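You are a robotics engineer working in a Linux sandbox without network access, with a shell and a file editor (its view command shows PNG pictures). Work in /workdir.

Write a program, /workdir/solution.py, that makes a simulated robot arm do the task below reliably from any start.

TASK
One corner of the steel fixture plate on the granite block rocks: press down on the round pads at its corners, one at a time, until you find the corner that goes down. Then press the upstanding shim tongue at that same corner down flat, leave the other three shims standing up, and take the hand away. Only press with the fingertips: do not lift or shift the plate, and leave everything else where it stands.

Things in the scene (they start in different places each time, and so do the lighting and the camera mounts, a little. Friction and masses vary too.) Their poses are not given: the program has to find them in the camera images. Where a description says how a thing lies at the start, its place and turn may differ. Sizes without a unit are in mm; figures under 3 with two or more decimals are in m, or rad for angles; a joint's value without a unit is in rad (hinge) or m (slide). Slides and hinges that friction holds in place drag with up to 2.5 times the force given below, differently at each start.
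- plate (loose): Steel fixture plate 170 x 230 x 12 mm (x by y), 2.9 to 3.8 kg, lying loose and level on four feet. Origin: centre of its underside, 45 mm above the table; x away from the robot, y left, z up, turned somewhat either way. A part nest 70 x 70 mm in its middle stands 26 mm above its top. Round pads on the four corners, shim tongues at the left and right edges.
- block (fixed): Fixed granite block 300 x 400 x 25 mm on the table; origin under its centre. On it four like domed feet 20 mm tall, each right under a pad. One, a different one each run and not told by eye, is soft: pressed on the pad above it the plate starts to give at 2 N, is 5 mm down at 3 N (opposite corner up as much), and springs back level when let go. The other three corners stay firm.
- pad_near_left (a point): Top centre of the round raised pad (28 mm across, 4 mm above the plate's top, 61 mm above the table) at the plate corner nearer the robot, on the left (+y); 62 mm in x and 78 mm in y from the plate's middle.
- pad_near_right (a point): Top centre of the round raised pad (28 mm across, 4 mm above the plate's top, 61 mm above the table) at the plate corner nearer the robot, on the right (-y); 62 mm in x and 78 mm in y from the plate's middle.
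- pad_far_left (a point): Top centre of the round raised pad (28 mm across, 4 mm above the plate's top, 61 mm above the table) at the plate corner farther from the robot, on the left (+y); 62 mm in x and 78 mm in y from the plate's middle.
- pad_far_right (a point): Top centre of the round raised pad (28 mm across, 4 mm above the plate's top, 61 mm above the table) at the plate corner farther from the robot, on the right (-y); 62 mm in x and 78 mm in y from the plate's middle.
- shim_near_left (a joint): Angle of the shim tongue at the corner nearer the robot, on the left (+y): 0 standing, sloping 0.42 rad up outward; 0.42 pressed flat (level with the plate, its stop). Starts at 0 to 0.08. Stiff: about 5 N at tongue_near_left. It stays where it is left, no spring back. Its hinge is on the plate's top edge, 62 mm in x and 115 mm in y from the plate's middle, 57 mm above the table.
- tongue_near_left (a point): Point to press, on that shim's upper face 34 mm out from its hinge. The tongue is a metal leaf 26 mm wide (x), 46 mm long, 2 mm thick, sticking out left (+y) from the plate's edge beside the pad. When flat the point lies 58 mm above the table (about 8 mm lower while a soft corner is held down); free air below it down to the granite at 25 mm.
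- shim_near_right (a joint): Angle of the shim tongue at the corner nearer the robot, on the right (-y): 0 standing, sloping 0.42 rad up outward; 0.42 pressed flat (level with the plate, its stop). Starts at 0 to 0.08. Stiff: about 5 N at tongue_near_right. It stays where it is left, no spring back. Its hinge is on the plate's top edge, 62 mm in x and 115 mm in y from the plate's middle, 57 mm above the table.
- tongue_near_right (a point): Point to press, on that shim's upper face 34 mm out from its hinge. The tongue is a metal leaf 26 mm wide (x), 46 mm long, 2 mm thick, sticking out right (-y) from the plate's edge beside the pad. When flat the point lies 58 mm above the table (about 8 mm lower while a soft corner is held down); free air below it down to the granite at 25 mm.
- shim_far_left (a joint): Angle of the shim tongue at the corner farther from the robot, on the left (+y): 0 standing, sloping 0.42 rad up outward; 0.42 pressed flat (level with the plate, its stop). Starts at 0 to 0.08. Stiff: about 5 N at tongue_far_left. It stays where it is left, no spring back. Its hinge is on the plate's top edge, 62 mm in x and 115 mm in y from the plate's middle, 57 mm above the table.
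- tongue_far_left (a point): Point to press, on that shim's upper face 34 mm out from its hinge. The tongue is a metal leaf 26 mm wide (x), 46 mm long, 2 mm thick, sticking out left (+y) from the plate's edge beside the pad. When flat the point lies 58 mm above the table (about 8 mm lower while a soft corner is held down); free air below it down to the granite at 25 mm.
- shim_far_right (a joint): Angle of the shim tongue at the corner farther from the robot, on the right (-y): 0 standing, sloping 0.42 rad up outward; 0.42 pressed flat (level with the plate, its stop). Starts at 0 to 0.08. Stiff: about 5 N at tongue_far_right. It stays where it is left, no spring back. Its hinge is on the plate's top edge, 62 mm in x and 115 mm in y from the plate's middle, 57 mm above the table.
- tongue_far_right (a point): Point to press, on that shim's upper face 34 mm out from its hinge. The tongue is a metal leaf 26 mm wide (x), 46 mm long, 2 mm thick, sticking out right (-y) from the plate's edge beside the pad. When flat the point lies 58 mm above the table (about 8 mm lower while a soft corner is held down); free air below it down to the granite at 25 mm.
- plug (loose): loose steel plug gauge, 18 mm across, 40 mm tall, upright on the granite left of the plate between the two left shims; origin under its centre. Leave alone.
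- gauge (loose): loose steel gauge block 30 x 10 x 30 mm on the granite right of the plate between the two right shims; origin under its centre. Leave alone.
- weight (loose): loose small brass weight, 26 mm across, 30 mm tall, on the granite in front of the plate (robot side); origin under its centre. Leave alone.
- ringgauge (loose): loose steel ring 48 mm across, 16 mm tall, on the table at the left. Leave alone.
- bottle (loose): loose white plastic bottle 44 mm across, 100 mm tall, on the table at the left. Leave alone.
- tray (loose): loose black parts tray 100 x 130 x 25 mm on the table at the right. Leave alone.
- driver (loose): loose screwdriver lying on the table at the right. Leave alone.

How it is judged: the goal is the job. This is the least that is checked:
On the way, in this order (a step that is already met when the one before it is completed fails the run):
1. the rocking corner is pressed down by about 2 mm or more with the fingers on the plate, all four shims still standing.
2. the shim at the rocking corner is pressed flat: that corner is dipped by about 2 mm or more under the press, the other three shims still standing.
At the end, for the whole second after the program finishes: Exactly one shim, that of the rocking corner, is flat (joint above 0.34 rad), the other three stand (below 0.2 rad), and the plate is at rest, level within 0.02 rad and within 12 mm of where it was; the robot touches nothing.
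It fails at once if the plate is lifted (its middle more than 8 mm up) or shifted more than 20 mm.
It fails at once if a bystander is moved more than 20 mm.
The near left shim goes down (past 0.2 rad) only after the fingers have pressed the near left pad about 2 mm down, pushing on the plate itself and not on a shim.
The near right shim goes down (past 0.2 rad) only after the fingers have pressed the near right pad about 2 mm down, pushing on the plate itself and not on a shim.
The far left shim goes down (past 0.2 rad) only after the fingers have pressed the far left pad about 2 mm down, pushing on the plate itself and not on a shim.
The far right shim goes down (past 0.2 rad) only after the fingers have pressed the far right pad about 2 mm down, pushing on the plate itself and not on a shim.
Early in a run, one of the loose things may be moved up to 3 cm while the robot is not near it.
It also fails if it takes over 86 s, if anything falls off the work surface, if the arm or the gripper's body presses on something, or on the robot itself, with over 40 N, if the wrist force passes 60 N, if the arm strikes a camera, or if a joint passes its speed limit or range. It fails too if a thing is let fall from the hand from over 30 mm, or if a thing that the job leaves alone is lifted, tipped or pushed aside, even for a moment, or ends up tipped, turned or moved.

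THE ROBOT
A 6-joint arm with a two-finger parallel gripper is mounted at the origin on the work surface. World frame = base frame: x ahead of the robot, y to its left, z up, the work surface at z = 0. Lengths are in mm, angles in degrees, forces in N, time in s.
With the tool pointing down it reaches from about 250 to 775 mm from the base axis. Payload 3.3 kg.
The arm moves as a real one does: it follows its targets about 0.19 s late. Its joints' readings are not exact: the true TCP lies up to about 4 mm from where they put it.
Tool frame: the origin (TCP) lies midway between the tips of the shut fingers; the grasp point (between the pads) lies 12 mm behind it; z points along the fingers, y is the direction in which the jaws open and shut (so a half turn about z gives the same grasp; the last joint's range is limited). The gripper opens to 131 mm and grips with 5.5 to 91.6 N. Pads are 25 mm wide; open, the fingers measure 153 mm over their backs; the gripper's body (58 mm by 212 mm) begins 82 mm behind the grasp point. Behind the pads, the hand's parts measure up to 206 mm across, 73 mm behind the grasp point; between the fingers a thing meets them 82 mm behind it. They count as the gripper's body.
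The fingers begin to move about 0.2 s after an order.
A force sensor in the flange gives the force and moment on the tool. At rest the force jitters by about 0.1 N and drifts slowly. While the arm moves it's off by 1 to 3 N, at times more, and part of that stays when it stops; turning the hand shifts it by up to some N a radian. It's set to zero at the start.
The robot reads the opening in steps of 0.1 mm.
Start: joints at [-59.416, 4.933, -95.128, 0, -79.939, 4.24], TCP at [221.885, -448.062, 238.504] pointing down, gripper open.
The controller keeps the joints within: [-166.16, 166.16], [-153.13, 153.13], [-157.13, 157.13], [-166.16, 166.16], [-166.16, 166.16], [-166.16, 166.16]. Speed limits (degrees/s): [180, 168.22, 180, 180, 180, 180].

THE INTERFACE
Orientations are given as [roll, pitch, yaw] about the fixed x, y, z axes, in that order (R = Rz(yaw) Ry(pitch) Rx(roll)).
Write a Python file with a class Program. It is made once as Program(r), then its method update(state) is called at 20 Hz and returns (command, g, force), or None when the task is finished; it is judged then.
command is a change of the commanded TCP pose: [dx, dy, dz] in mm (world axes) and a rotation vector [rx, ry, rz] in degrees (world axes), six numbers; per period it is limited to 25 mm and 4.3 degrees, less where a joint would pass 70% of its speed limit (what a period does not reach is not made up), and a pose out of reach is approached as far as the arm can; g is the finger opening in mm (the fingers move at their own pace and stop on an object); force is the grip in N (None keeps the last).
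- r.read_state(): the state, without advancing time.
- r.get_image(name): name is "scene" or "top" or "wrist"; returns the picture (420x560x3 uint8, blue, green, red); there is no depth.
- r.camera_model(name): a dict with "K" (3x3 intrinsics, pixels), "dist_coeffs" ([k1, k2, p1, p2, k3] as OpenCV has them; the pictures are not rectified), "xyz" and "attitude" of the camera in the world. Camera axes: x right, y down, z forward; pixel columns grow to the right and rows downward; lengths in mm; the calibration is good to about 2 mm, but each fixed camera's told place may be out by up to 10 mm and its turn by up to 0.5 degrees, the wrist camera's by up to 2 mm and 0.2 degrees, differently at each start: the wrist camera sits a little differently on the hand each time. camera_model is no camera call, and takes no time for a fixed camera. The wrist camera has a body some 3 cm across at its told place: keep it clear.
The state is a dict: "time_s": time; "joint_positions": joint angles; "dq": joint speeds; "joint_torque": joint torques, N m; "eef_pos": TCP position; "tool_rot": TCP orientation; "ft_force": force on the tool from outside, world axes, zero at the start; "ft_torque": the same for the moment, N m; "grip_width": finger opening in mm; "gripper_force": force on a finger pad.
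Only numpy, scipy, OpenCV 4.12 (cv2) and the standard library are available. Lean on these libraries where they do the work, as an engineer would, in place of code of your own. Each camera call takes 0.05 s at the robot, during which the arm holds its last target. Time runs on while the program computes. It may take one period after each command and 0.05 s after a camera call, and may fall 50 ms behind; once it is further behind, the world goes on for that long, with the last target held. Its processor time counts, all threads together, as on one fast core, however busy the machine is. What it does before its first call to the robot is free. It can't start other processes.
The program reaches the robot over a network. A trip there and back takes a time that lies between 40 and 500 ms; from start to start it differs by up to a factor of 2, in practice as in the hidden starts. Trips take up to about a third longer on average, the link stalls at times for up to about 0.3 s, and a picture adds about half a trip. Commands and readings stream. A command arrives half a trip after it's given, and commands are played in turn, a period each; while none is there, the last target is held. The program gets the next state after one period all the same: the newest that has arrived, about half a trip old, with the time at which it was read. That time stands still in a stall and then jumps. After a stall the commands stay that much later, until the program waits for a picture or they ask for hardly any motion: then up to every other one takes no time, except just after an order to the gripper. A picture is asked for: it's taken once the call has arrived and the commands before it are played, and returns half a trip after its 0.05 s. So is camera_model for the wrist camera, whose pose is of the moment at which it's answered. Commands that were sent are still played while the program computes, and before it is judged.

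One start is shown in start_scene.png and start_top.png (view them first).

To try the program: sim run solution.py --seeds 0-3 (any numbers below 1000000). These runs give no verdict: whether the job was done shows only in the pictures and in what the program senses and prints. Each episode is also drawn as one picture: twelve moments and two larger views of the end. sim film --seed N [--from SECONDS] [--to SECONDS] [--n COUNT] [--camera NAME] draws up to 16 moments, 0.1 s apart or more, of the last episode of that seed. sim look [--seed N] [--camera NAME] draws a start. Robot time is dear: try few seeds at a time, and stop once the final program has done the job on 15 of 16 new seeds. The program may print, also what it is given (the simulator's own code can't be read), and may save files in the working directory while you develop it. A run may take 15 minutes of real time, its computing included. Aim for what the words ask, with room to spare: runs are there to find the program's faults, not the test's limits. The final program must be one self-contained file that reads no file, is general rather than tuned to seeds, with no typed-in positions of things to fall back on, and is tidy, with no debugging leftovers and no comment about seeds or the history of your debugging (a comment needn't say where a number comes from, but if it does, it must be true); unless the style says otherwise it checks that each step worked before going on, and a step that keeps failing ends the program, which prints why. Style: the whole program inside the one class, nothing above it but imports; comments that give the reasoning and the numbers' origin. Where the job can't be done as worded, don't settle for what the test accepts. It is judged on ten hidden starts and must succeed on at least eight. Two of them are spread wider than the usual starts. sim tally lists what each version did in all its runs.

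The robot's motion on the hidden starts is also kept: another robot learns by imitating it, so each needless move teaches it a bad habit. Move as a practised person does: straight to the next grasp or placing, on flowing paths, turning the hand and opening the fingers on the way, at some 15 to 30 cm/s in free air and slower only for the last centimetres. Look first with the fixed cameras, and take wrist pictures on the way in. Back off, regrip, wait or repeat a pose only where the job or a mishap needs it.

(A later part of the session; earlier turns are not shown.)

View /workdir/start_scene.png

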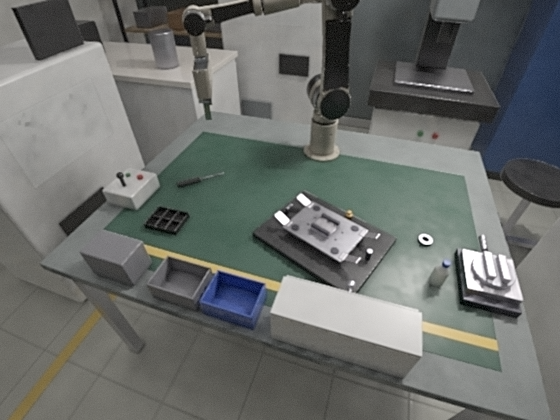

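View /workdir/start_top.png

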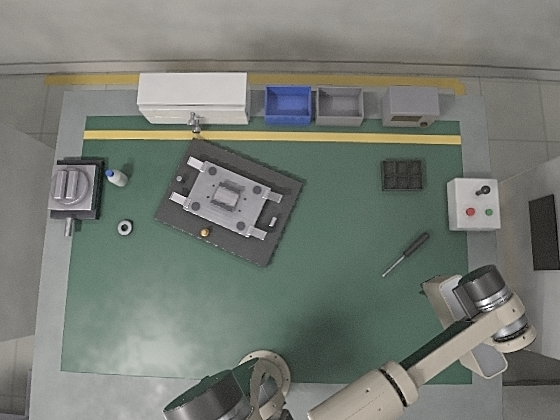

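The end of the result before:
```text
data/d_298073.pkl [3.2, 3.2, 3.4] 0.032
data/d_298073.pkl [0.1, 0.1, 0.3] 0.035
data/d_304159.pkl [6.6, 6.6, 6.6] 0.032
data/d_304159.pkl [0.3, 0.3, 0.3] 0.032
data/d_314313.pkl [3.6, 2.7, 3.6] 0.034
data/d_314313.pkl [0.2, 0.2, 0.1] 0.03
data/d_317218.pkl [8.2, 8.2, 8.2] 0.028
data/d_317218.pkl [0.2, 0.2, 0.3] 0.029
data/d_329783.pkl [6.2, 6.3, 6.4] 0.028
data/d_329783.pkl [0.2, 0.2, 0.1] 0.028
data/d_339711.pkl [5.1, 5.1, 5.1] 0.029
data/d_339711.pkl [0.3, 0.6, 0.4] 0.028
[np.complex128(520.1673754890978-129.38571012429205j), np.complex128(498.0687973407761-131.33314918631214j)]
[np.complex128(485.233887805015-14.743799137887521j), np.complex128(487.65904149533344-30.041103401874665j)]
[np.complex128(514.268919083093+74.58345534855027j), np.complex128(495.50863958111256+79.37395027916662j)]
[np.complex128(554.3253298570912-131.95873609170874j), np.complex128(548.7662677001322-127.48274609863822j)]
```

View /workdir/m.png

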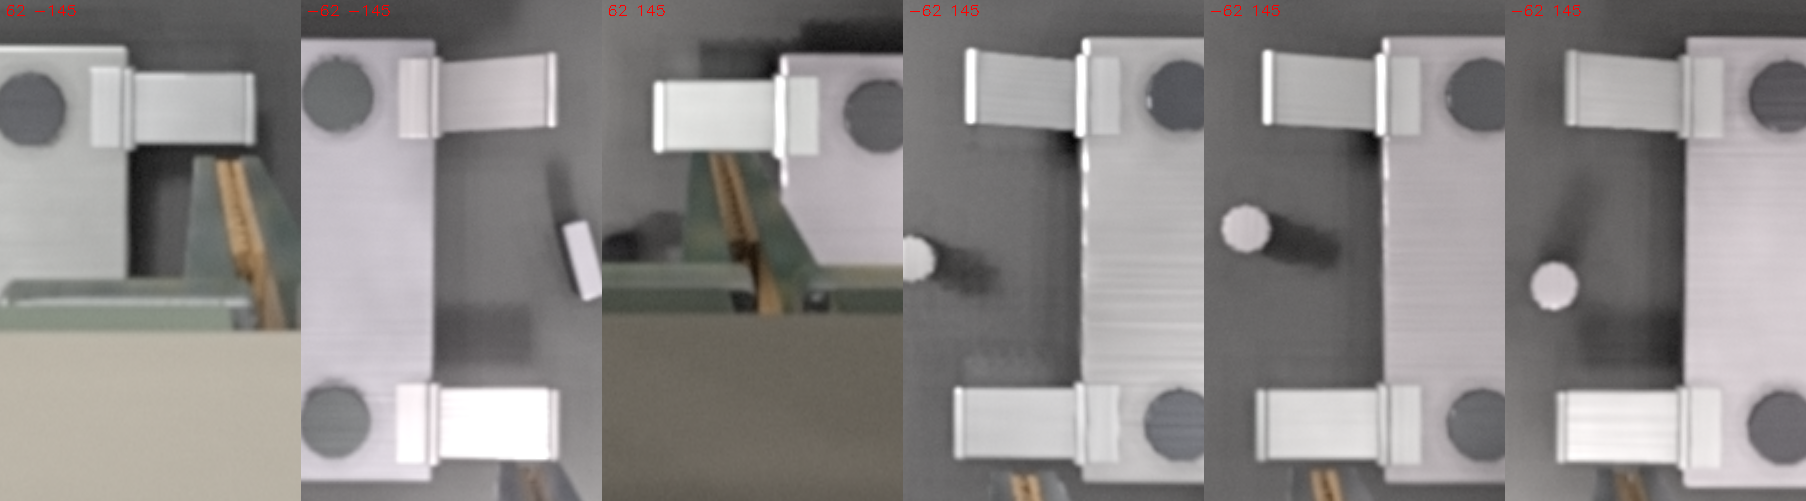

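```bash
cd /workdir; sim run solution.py --seeds 100-103 | tee f1.txt; sim run solution.py --seeds 104-107 | tee f2.txt
cat > ends.py <<'E'
import sys,re,cv2,numpy as np
P=re.findall(r'picture: (\S+)',''.join(open(f).read() for f in sys.argv[1:])); o=[]
for p in P:
    im=cv2.imread(p); w=im[675:1005,:600]; t=cv2.resize(im[675+120:675+320,600+150:600+430],(462,330),interpolation=cv2.INTER_CUBIC)
    a=np.hstack([w,t]); cv2.putText(a,p.split('_')[-1],(5,40),0,.7,(0,0,255),2); o.append(a)
cv2.imwrite('m.png',np.vstack([np.hstack(o[i:i+2]) for i in range(0,len(o),2)]))
E
python3 ends.py f1.txt f2.txt
```

View /workdir/m.png

```text
seed 100: ran (21.25 s)
  peaks (forces smoothed over 0.04 s; joint_speed as a share of its limit): {'wrist_N': 17.26, 'joint_speed': 0.27}
  printed:
    Done: the far left corner rocks, its shim is flat.
seed 101: ran (23.32 s)
  peaks (forces smoothed over 0.04 s; joint_speed as a share of its limit): {'wrist_N': 15.34, 'joint_speed': 0.28}
  printed:
    Done: the near left corner rocks, its shim is flat.
seed 102: ran (18.67 s)
  peaks (forces smoothed over 0.04 s; joint_speed as a share of its limit): {'wrist_N': 25.49, 'joint_speed': 0.23}
  printed:
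    Done: the far right corner rocks, its shim is flat.
seed 103: ran (19.06 s)
  peaks (forces smoothed over 0.04 s; joint_speed as a share of its limit): {'wrist_N': 20.16, 'joint_speed': 0.23}
  printed:
    Done: the far right corner rocks, its shim is flat.
seed 100 drawn, picture: /workdir/pics/film_17_100.png
seed 101 drawn, picture: /workdir/pics/film_17_101.png
seed 102 drawn, picture: /workdir/pics/film_17_102.png
seed 103 drawn, picture: /workdir/pics/film_17_103.png
4 run
seed 104: ran (24.85 s)
  peaks (forces smoothed over 0.04 s; joint_speed as a share of its limit): {'wrist_N': 21.4, 'joint_speed': 0.25}
  printed:
    Done: the near left corner rocks, its shim is flat.
seed 105: ran (16.27 s)
  peaks (forces smoothed over 0.04 s; joint_speed as a share of its limit): {'wrist_N': 19.4, 'joint_speed': 0.23}
  printed:
    Done: the near right corner rocks, its shim is flat.
seed 106: ran (24.22 s)
  peaks (forces smoothed over 0.04 s; joint_speed as a share of its limit): {'wrist_N': 20.2, 'joint_speed': 0.25}
  printed:
    Done: the near left corner rocks, its shim is flat.
seed 107: ran (22.4 s)
  peaks (forces smoothed over 0.04 s; joint_speed as a share of its limit): {'wrist_N': 24.41, 'joint_speed': 0.23}
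  printed:
    Done: the far left corner rocks, its shim is flat.
seed 104 drawn, picture: /workdir/pics/film_21_104.png
seed 105 drawn, picture: /workdir/pics/film_21_105.png
seed 106 drawn, picture: /workdir/pics/film_21_106.png
seed 107 drawn, picture: /workdir/pics/film_21_107.png
4 run
```

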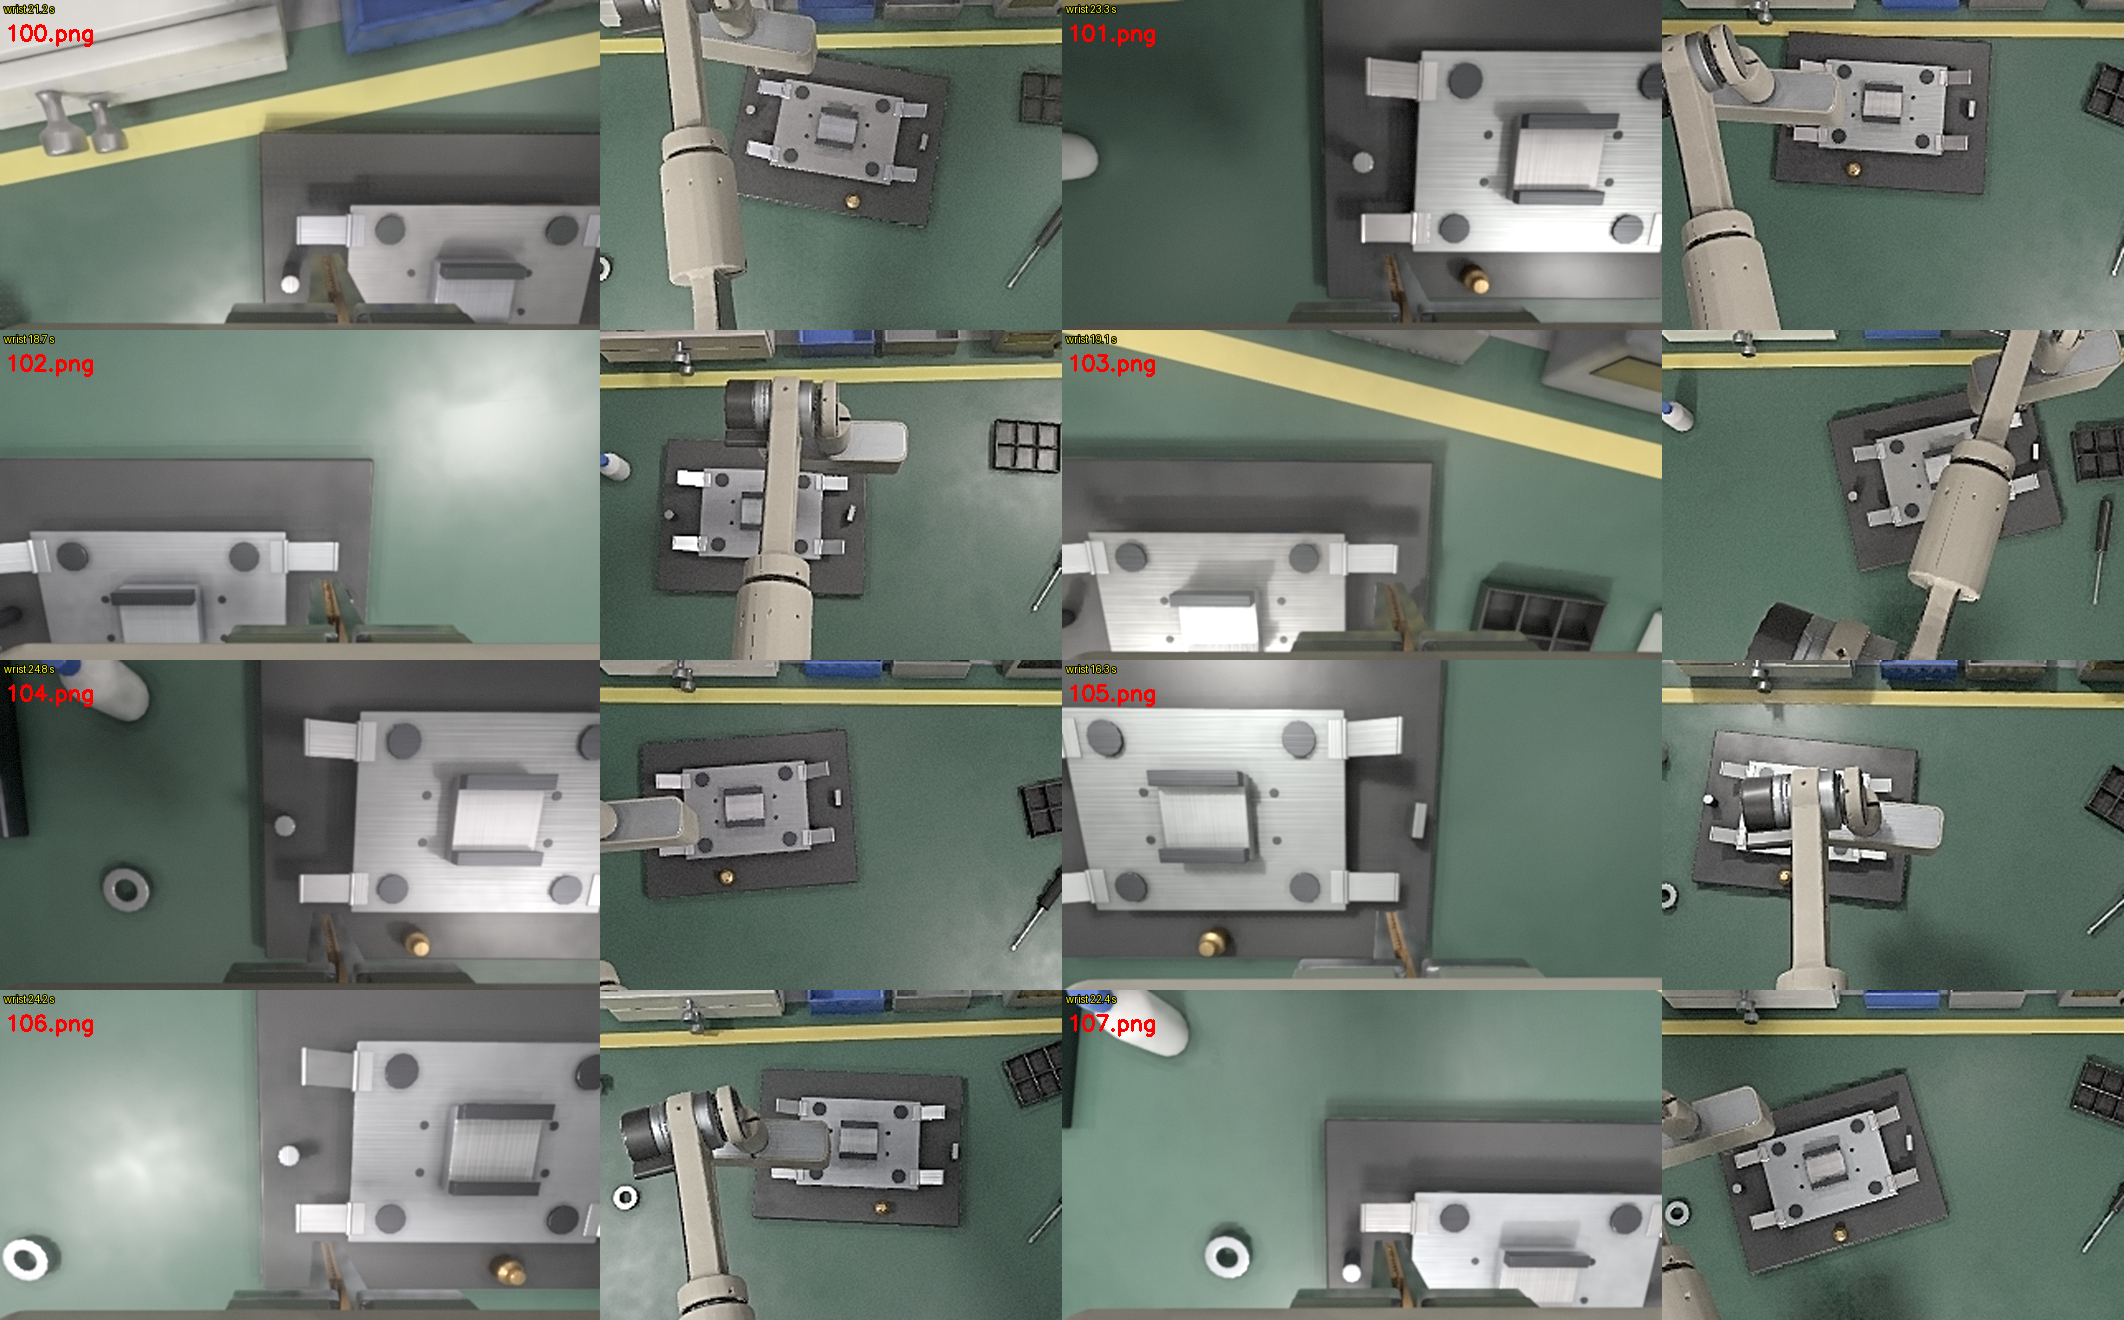

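```bash
cd /workdir; sim run solution.py --seeds 108-111 | tee f3.txt; sim run solution.py --seeds 112-115 | tee f4.txt; python3 ends.py f3.txt f4.txt; sim tally; sed -n 20,210p solution.py
```

View /workdir/m.png

```text
seed 108: ran (18.14 s)
  peaks (forces smoothed over 0.04 s; joint_speed as a share of its limit): {'wrist_N': 19.79, 'joint_speed': 0.25}
  printed:
    Done: the far right corner rocks, its shim is flat.
seed 109: ran (21.57 s)
  peaks (forces smoothed over 0.04 s; joint_speed as a share of its limit): {'wrist_N': 20.44, 'joint_speed': 0.24}
  printed:
    Done: the far left corner rocks, its shim is flat.
seed 110: ran (25.28 s)
  peaks (forces smoothed over 0.04 s; joint_speed as a share of its limit): {'wrist_N': 22.43, 'joint_speed': 0.24}
  printed:
    Done: the near left corner rocks, its shim is flat.
seed 111: ran (23.53 s)
  peaks (forces smoothed over 0.04 s; joint_speed as a share of its limit): {'wrist_N': 18.03, 'joint_speed': 0.28}
  printed:
    Done: the near left corner rocks, its shim is flat.
seed 108 drawn, picture: /workdir/pics/film_25_108.png
seed 109 drawn, picture: /workdir/pics/film_25_109.png
seed 110 drawn, picture: /workdir/pics/film_25_110.png
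seed 111 drawn, picture: /workdir/pics/film_25_111.png
4 run
seed 112: ran (18.3 s)
  peaks (forces smoothed over 0.04 s; joint_speed as a share of its limit): {'wrist_N': 17.57, 'joint_speed': 0.24}
  printed:
    Done: the far right corner rocks, its shim is flat.
seed 113: ran (15.16 s)
  peaks (forces smoothed over 0.04 s; joint_speed as a share of its limit): {'wrist_N': 17.84, 'joint_speed': 0.21}
  printed:
    Done: the near right corner rocks, its shim is flat.
seed 114: ran (17.51 s)
  peaks (forces smoothed over 0.04 s; joint_speed as a share of its limit): {'wrist_N': 18.49, 'joint_speed': 0.24}
  printed:
    Done: the far right corner rocks, its shim is flat.
seed 115: ran (24.55 s)
  peaks (forces smoothed over 0.04 s; joint_speed as a share of its limit): {'wrist_N': 18.07, 'joint_speed': 0.28}
  printed:
    Done: the near left corner rocks, its shim is flat.
seed 112 drawn, picture: /workdir/pics/film_29_112.png
seed 113 drawn, picture: /workdir/pics/film_29_113.png
seed 114 drawn, picture: /workdir/pics/film_29_114.png
seed 115 drawn, picture: /workdir/pics/film_29_115.png
4 run
version 1, grab.py: 4 runs, on seeds 0-3; peak wrist force 0 N, highest fall 0 mm, largest shift of a thing to be left alone 0 mm
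version 2, exp.py: 2 runs, on seeds 0-1; peak wrist force 30 N, highest fall 0 mm, largest shift of a thing to be left alone 0 mm
version 3, dev.py: 3 runs, on seeds 2-4; peak wrist force 22 N, highest fall 0 mm, largest shift of a thing to be left alone 0 mm
version 4, dev.py: 4 runs, on seeds 3,5-7; peak wrist force 22 N, highest fall 0 mm, largest shift of a thing to be left alone 0 mm
version 5, solution.py as it stands: 16 runs, on seeds 100-115; peak wrist force 26 N, highest fall 0 mm, largest shift of a thing to be left alone 0 mm
    """

    PERIOD = 0.05

    # The plate, from the task's description. The pads are listed the shortest
    # way round, beginning at the near right, the side the hand comes from.
    PADS = np.array([-62 - 78j, 62 - 78j, 62 + 78j, -62 + 78j])
    NAMES = ("near right", "far right", "far left", "near left")
    PAD_Z = 61.0
    PAD_RADIUS = 14.0
    HINGE_Y = 115.0
    FLAT_Z = 58.0
    SOFT_TRAVEL = 5.0

    # The shut tips are about 11 mm thick (wrist pictures) and a standing
    # tongue ends 42 mm out from its hinge: aiming 30 mm out leaves 6 mm.
    TONGUE_REACH = 30.0

    # From this place over the plate the wrist camera has all the pads between
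    # the fingertips and the picture's edge, with some 20 mm to spare each way
    # for the fixed cameras' error (10 mm, and 0.5 degrees over 1.2 m).
    VIEW, VIEW_Z = -72 - 78j, 185.0

    # Measured: each mm that the target lies inside a firm thing adds from about
    # 4.5 N (on a tongue) to 12 N (on a pad), felt some 0.5 s after the order.
    # Hence the slow touch. The cap on how far the target may run ahead of the
    # last reading keeps a pad's load to some 36 N even when the link stalls.
    LEAST_STIFFNESS = 4.5
    TOUCH_SPEED = 3.0
    MAX_LEAD = 3.0
    STOP_FORCE = 6.0  # twice what takes the soft corner all the way down

    TRAVEL_SPEED = 280.0
    TURN_SPEED = 70.0  # under the 86 degrees/s that a command may ask for
    ACCELERATION = 700.0
    GRIP_FORCE = 40.0  # mid range; it only keeps the fingers together

    def __init__(self, r):
        cv2.setNumThreads(1)
        self.r = r
        self.state = None
        self.target = self.yaw = None  # the commanded pose of the TCP
        self.centre = self.heading = None  # the plate's middle and unit x axis
        self.zero_force = 0.0
        self.job = self.run()

    def update(self, state):
        self.state = state
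        return next(self.job, None)

    # ---------------------------------------------------------------- the job

    def run(self):
        mount = self.wrist_mount()
        self.target = np.array(self.state["eef_pos"])
        self.yaw = self.state["tool_rot"][2]
        try:
            self.locate_from_afar()
            yield from self.locate_from_wrist(mount)
            corner, stop_z = yield from self.find_rocking_corner()
            yield from self.flatten_shim(corner, stop_z)
            print(f"Done: the {self.NAMES[corner]} corner rocks, its shim is flat.")
        except RuntimeError as reason:
            print(f"Stopped: {reason}.")
        clear_z = self.PAD_Z + 100
        if self.target[2] < clear_z:
            yield from self.move(np.r_[self.target[:2], clear_z], end_speed=30)

    def locate_from_afar(self):
        """Search all that the arm reaches ahead of it, in the top view first."""
        for name in ("top", "scene") * 2:
            camera = self.r.camera_model(name)
            picture = self.r.get_image(name)
            if self.fit_plate(picture, camera, middle=500 + 0j, half=(350, 500), cell=2.0):
                return
        raise RuntimeError("neither fixed camera shows the plate's pads")

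    def locate_from_wrist(self, mount):
        """Look again on the way down to the first pad. Should glare or the
        fingers hide the pads, look from higher up and nearer the middle."""
        for attempt in range(3):
            view = self.on_plate(self.VIEW + 40j * attempt, self.VIEW_Z + 30 * attempt)
            yield from self.move(view, drop=30)
            yield from self.hold(0.15)  # the arm lags; let it all but stop
            picture = self.r.get_image("wrist")
            camera = self.wrist_camera(mount)
            if self.fit_plate(picture, camera, middle=self.centre, half=(170, 170), cell=0.8):
                return
        raise RuntimeError("the wrist camera does not show the plate's pads")

    def find_rocking_corner(self):
        """Press the pads in turn. Returns the soft one and its stop's height."""
        firm_z = None
        for corner, name in enumerate(self.NAMES):
            for attempt in range(3):
                # Heights read up to 4 mm wrong, but by only about 1 mm more or
                # less at the next pad, so a firm pad shortens the next search.
                start_z = self.PAD_Z + 4.5 if firm_z is None or attempt else firm_z + 1.5
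                rise = 45 if corner or attempt else 0  # the first time it is up already
                above = self.on_plate(self.PADS[corner], start_z)
                stop_z, load = yield from self.press_pad(above, rise)
                soft = self.judge(stop_z, load, firm_z)
                if soft is not None:
                    break
            else:
                raise RuntimeError(f"cannot tell whether the {name} corner gives")
            if soft:
                return corner, stop_z
            firm_z = stop_z
        raise RuntimeError("all four corners feel firm")

    def press_pad(self, above, rise):
        """Come down on a pad until it stops the fingers. Returns the height of
        the stop and the load borne over the last millimetres before it."""
        yield from self.move(above, rise, drop=45, end_speed=self.TOUCH_SPEED)
        # The sensor's zero shifts with every move, so take it afresh from the
        # first 0.5 s of readings, which still date from the approach.
        early = round(0.5 / self.PERIOD)
        lowest = self.PAD_Z - self.SOFT_TRAVEL - 7  # well past the readings' 4 mm error
        felt = []
        while True:
            felt.append(self.feel())
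            z, force = np.array(felt).T
            self.zero_force = np.median(force[:early])
            # While the hand is still swinging in, a force is the sensor's error.
            if force[-1] - self.zero_force > self.STOP_FORCE and z[-1] < above[2] + 5:
                break
            if z[-1] < lowest or len(felt) * self.PERIOD > 12:
                raise RuntimeError("the fingers met no pad where one was seen")
            yield self.lower(self.TOUCH_SPEED, min(z[-1], above[2]) - self.MAX_LEAD)

        # Compare the middle of a soft corner's stroke with the air above it.
        stop_z = z[-1]
        height = z - stop_z
        stroke = (height > 0.6) & (height < self.SOFT_TRAVEL - 1.5)
        free = height > self.SOFT_TRAVEL + 0.5
        free[:early] = True
        if not stroke.any():
            return stop_z, np.nan
        return stop_z, np.median(force[stroke]) - np.median(force[free])

    def judge(self, stop_z, load, firm_z):
        """True for a soft corner, False for a firm one, None if unclear.

        Both signs are scaled to be 0 when firm and 1 when soft: the load of 2
        to 3 N before the stop, and the stop's depth below a firm pad's. The
        sensor's wander can show 1 N on a firm pad, so the doubt begins above that.
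        """
        signs = [load / 2.5]
        if firm_z is not None:
            signs.append((firm_z - stop_z) / self.SOFT_TRAVEL)
        softness = np.mean(signs)
        if softness > 0.7:
            return True
        return False if softness < 0.5 else None

    def flatten_shim(self, corner, stop_z):
        """Hop from the sunken pad to its tongue and press that to its stop."""
        pad = self.PADS[corner]
        pad_y = abs(pad.imag)
        tongue_y = self.HINGE_Y + self.TONGUE_REACH
        tongue = complex(pad.real, np.copysign(tongue_y, pad.imag))
        # The corner sinks to its stop again before the stiff hinge turns. The
        # plate then slopes by the soft foot's travel over the feet's spacing.
        slope = self.SOFT_TRAVEL / (2 * pad_y)
        flat_z = stop_z - (self.PAD_Z - self.FLAT_Z) - slope * (tongue_y - pad_y)

        # Under the tips' outer edge a standing tongue is 13 mm above the pad.
        above = self.on_plate(tongue, stop_z + self.SOFT_TRAVEL + 13 + 4)
        yield from self.move(above, rise=40, drop=20, end_speed=25)

        # Press until the tips read all but flat; the orders still on their way
        # then seat the tongue. The hinge drags with up to 12.5 N, or 17 N under
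        # the tips' inner edge. Give up at 20 N: the lightest plate would tip
        # over its side feet at about 31 N.
        for _ in range(round(6 / self.PERIOD)):
            z, force = self.feel()
            load = force - self.zero_force
            if z < flat_z + 0.3 or load > 20:
                break
            speed = np.clip(4 * (self.target[2] - flat_z), self.TOUCH_SPEED, 25)
            yield self.lower(speed, flat_z - 1.2 - load / self.LEAST_STIFFNESS)

        # 1.2 mm at the tips is 0.04 rad, half the 0.08 rad that flat may lack.
        if z > flat_z + 1.2:
            raise RuntimeError(f"the shim stuck {z - flat_z:.1f} mm short of flat")
        if load < 2:
            raise RuntimeError("the fingers missed the shim")

    def feel(self):
        """The newest reading of the tips' height and the upward force on them."""
```

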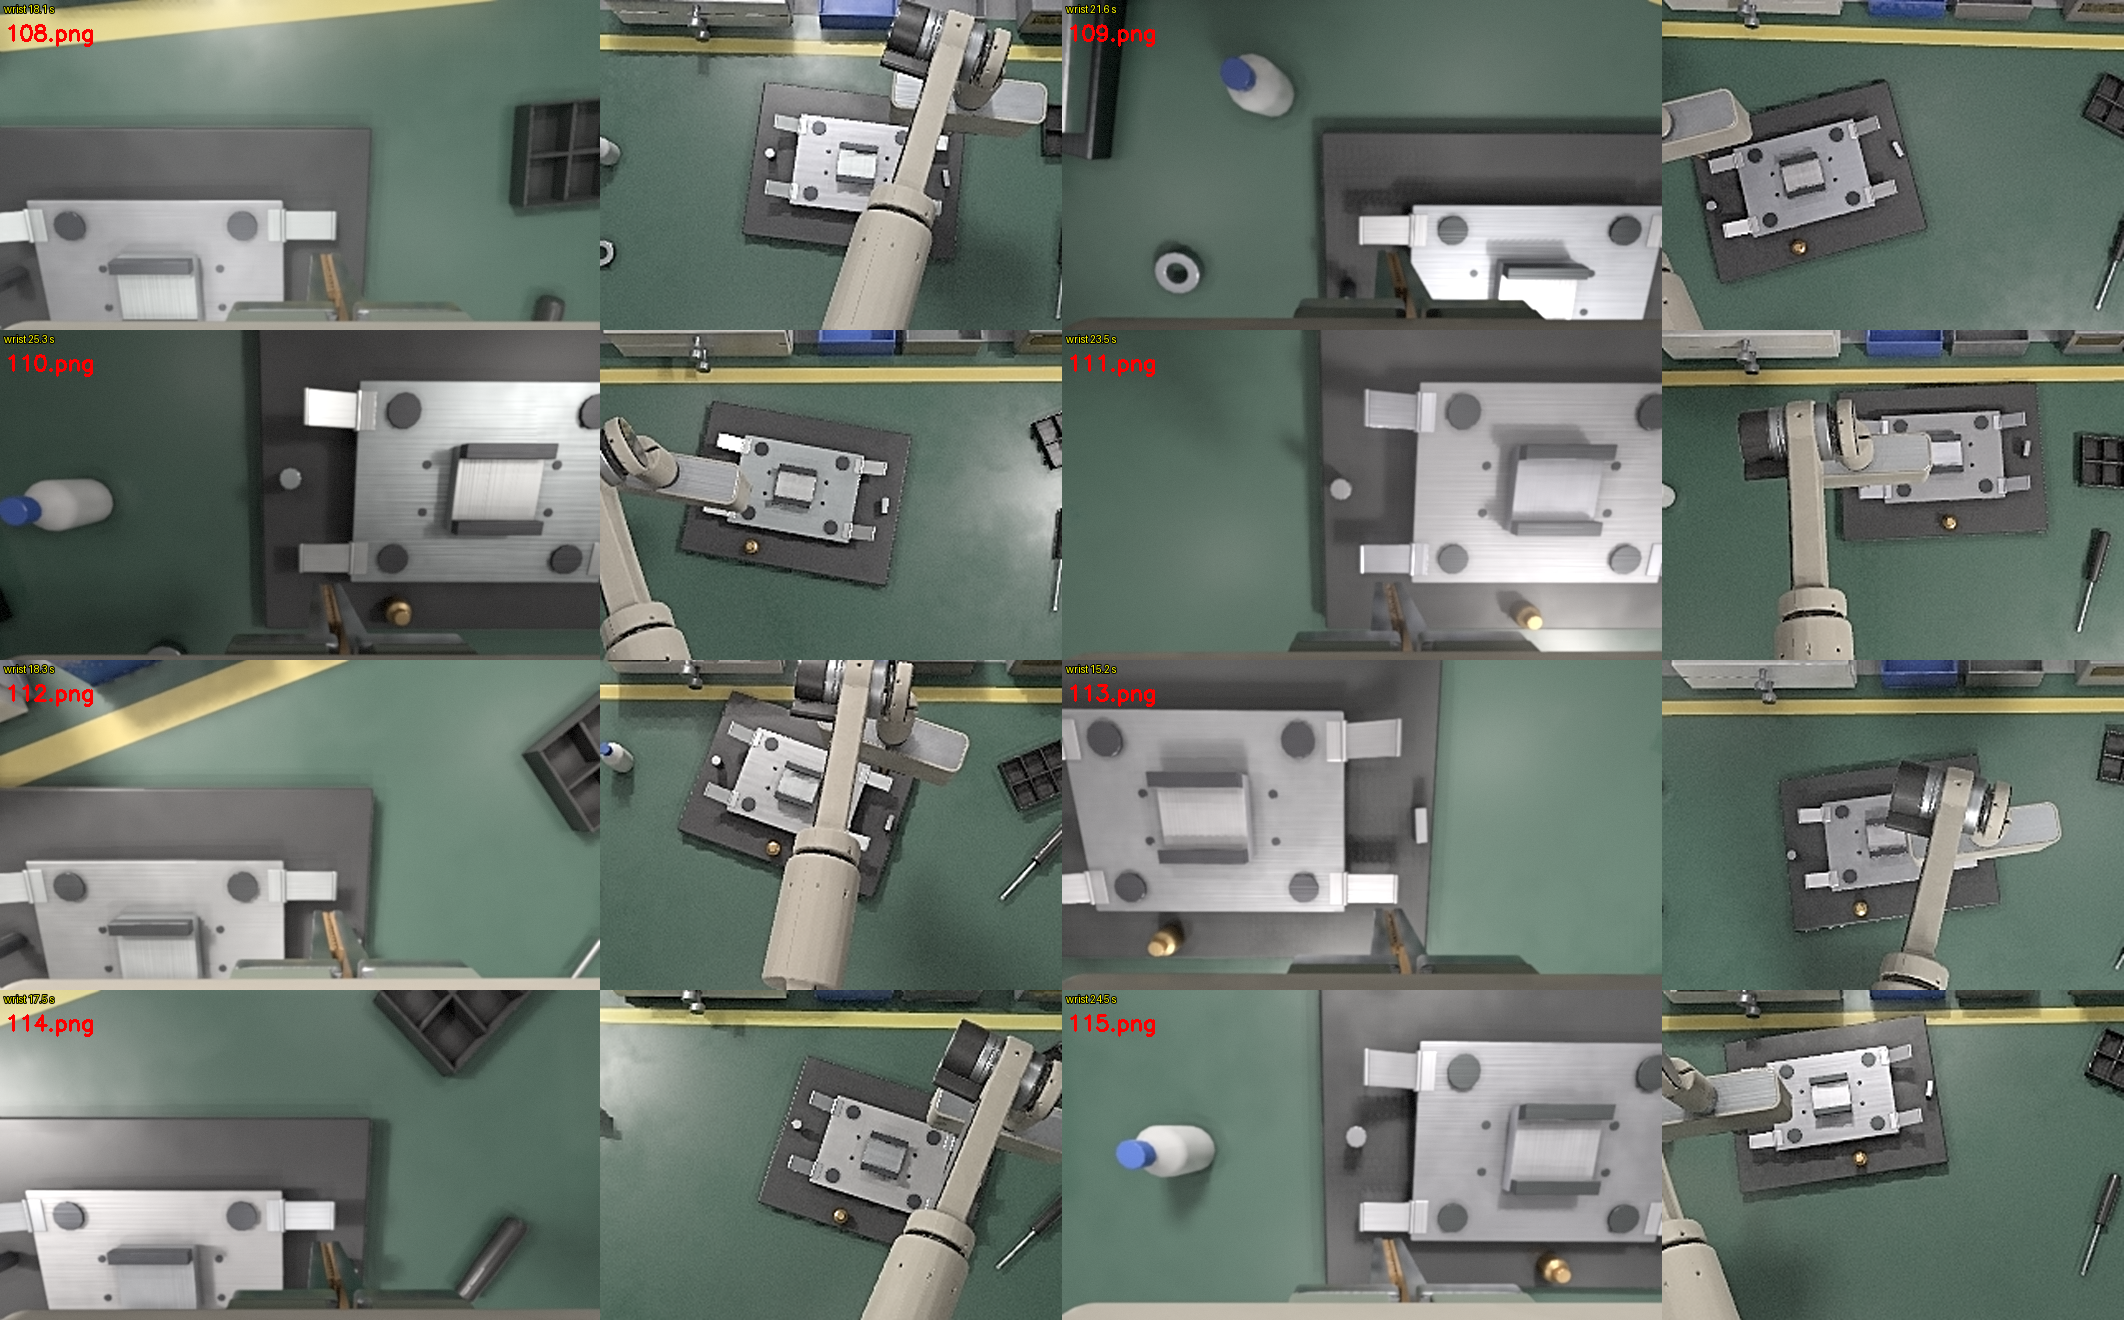

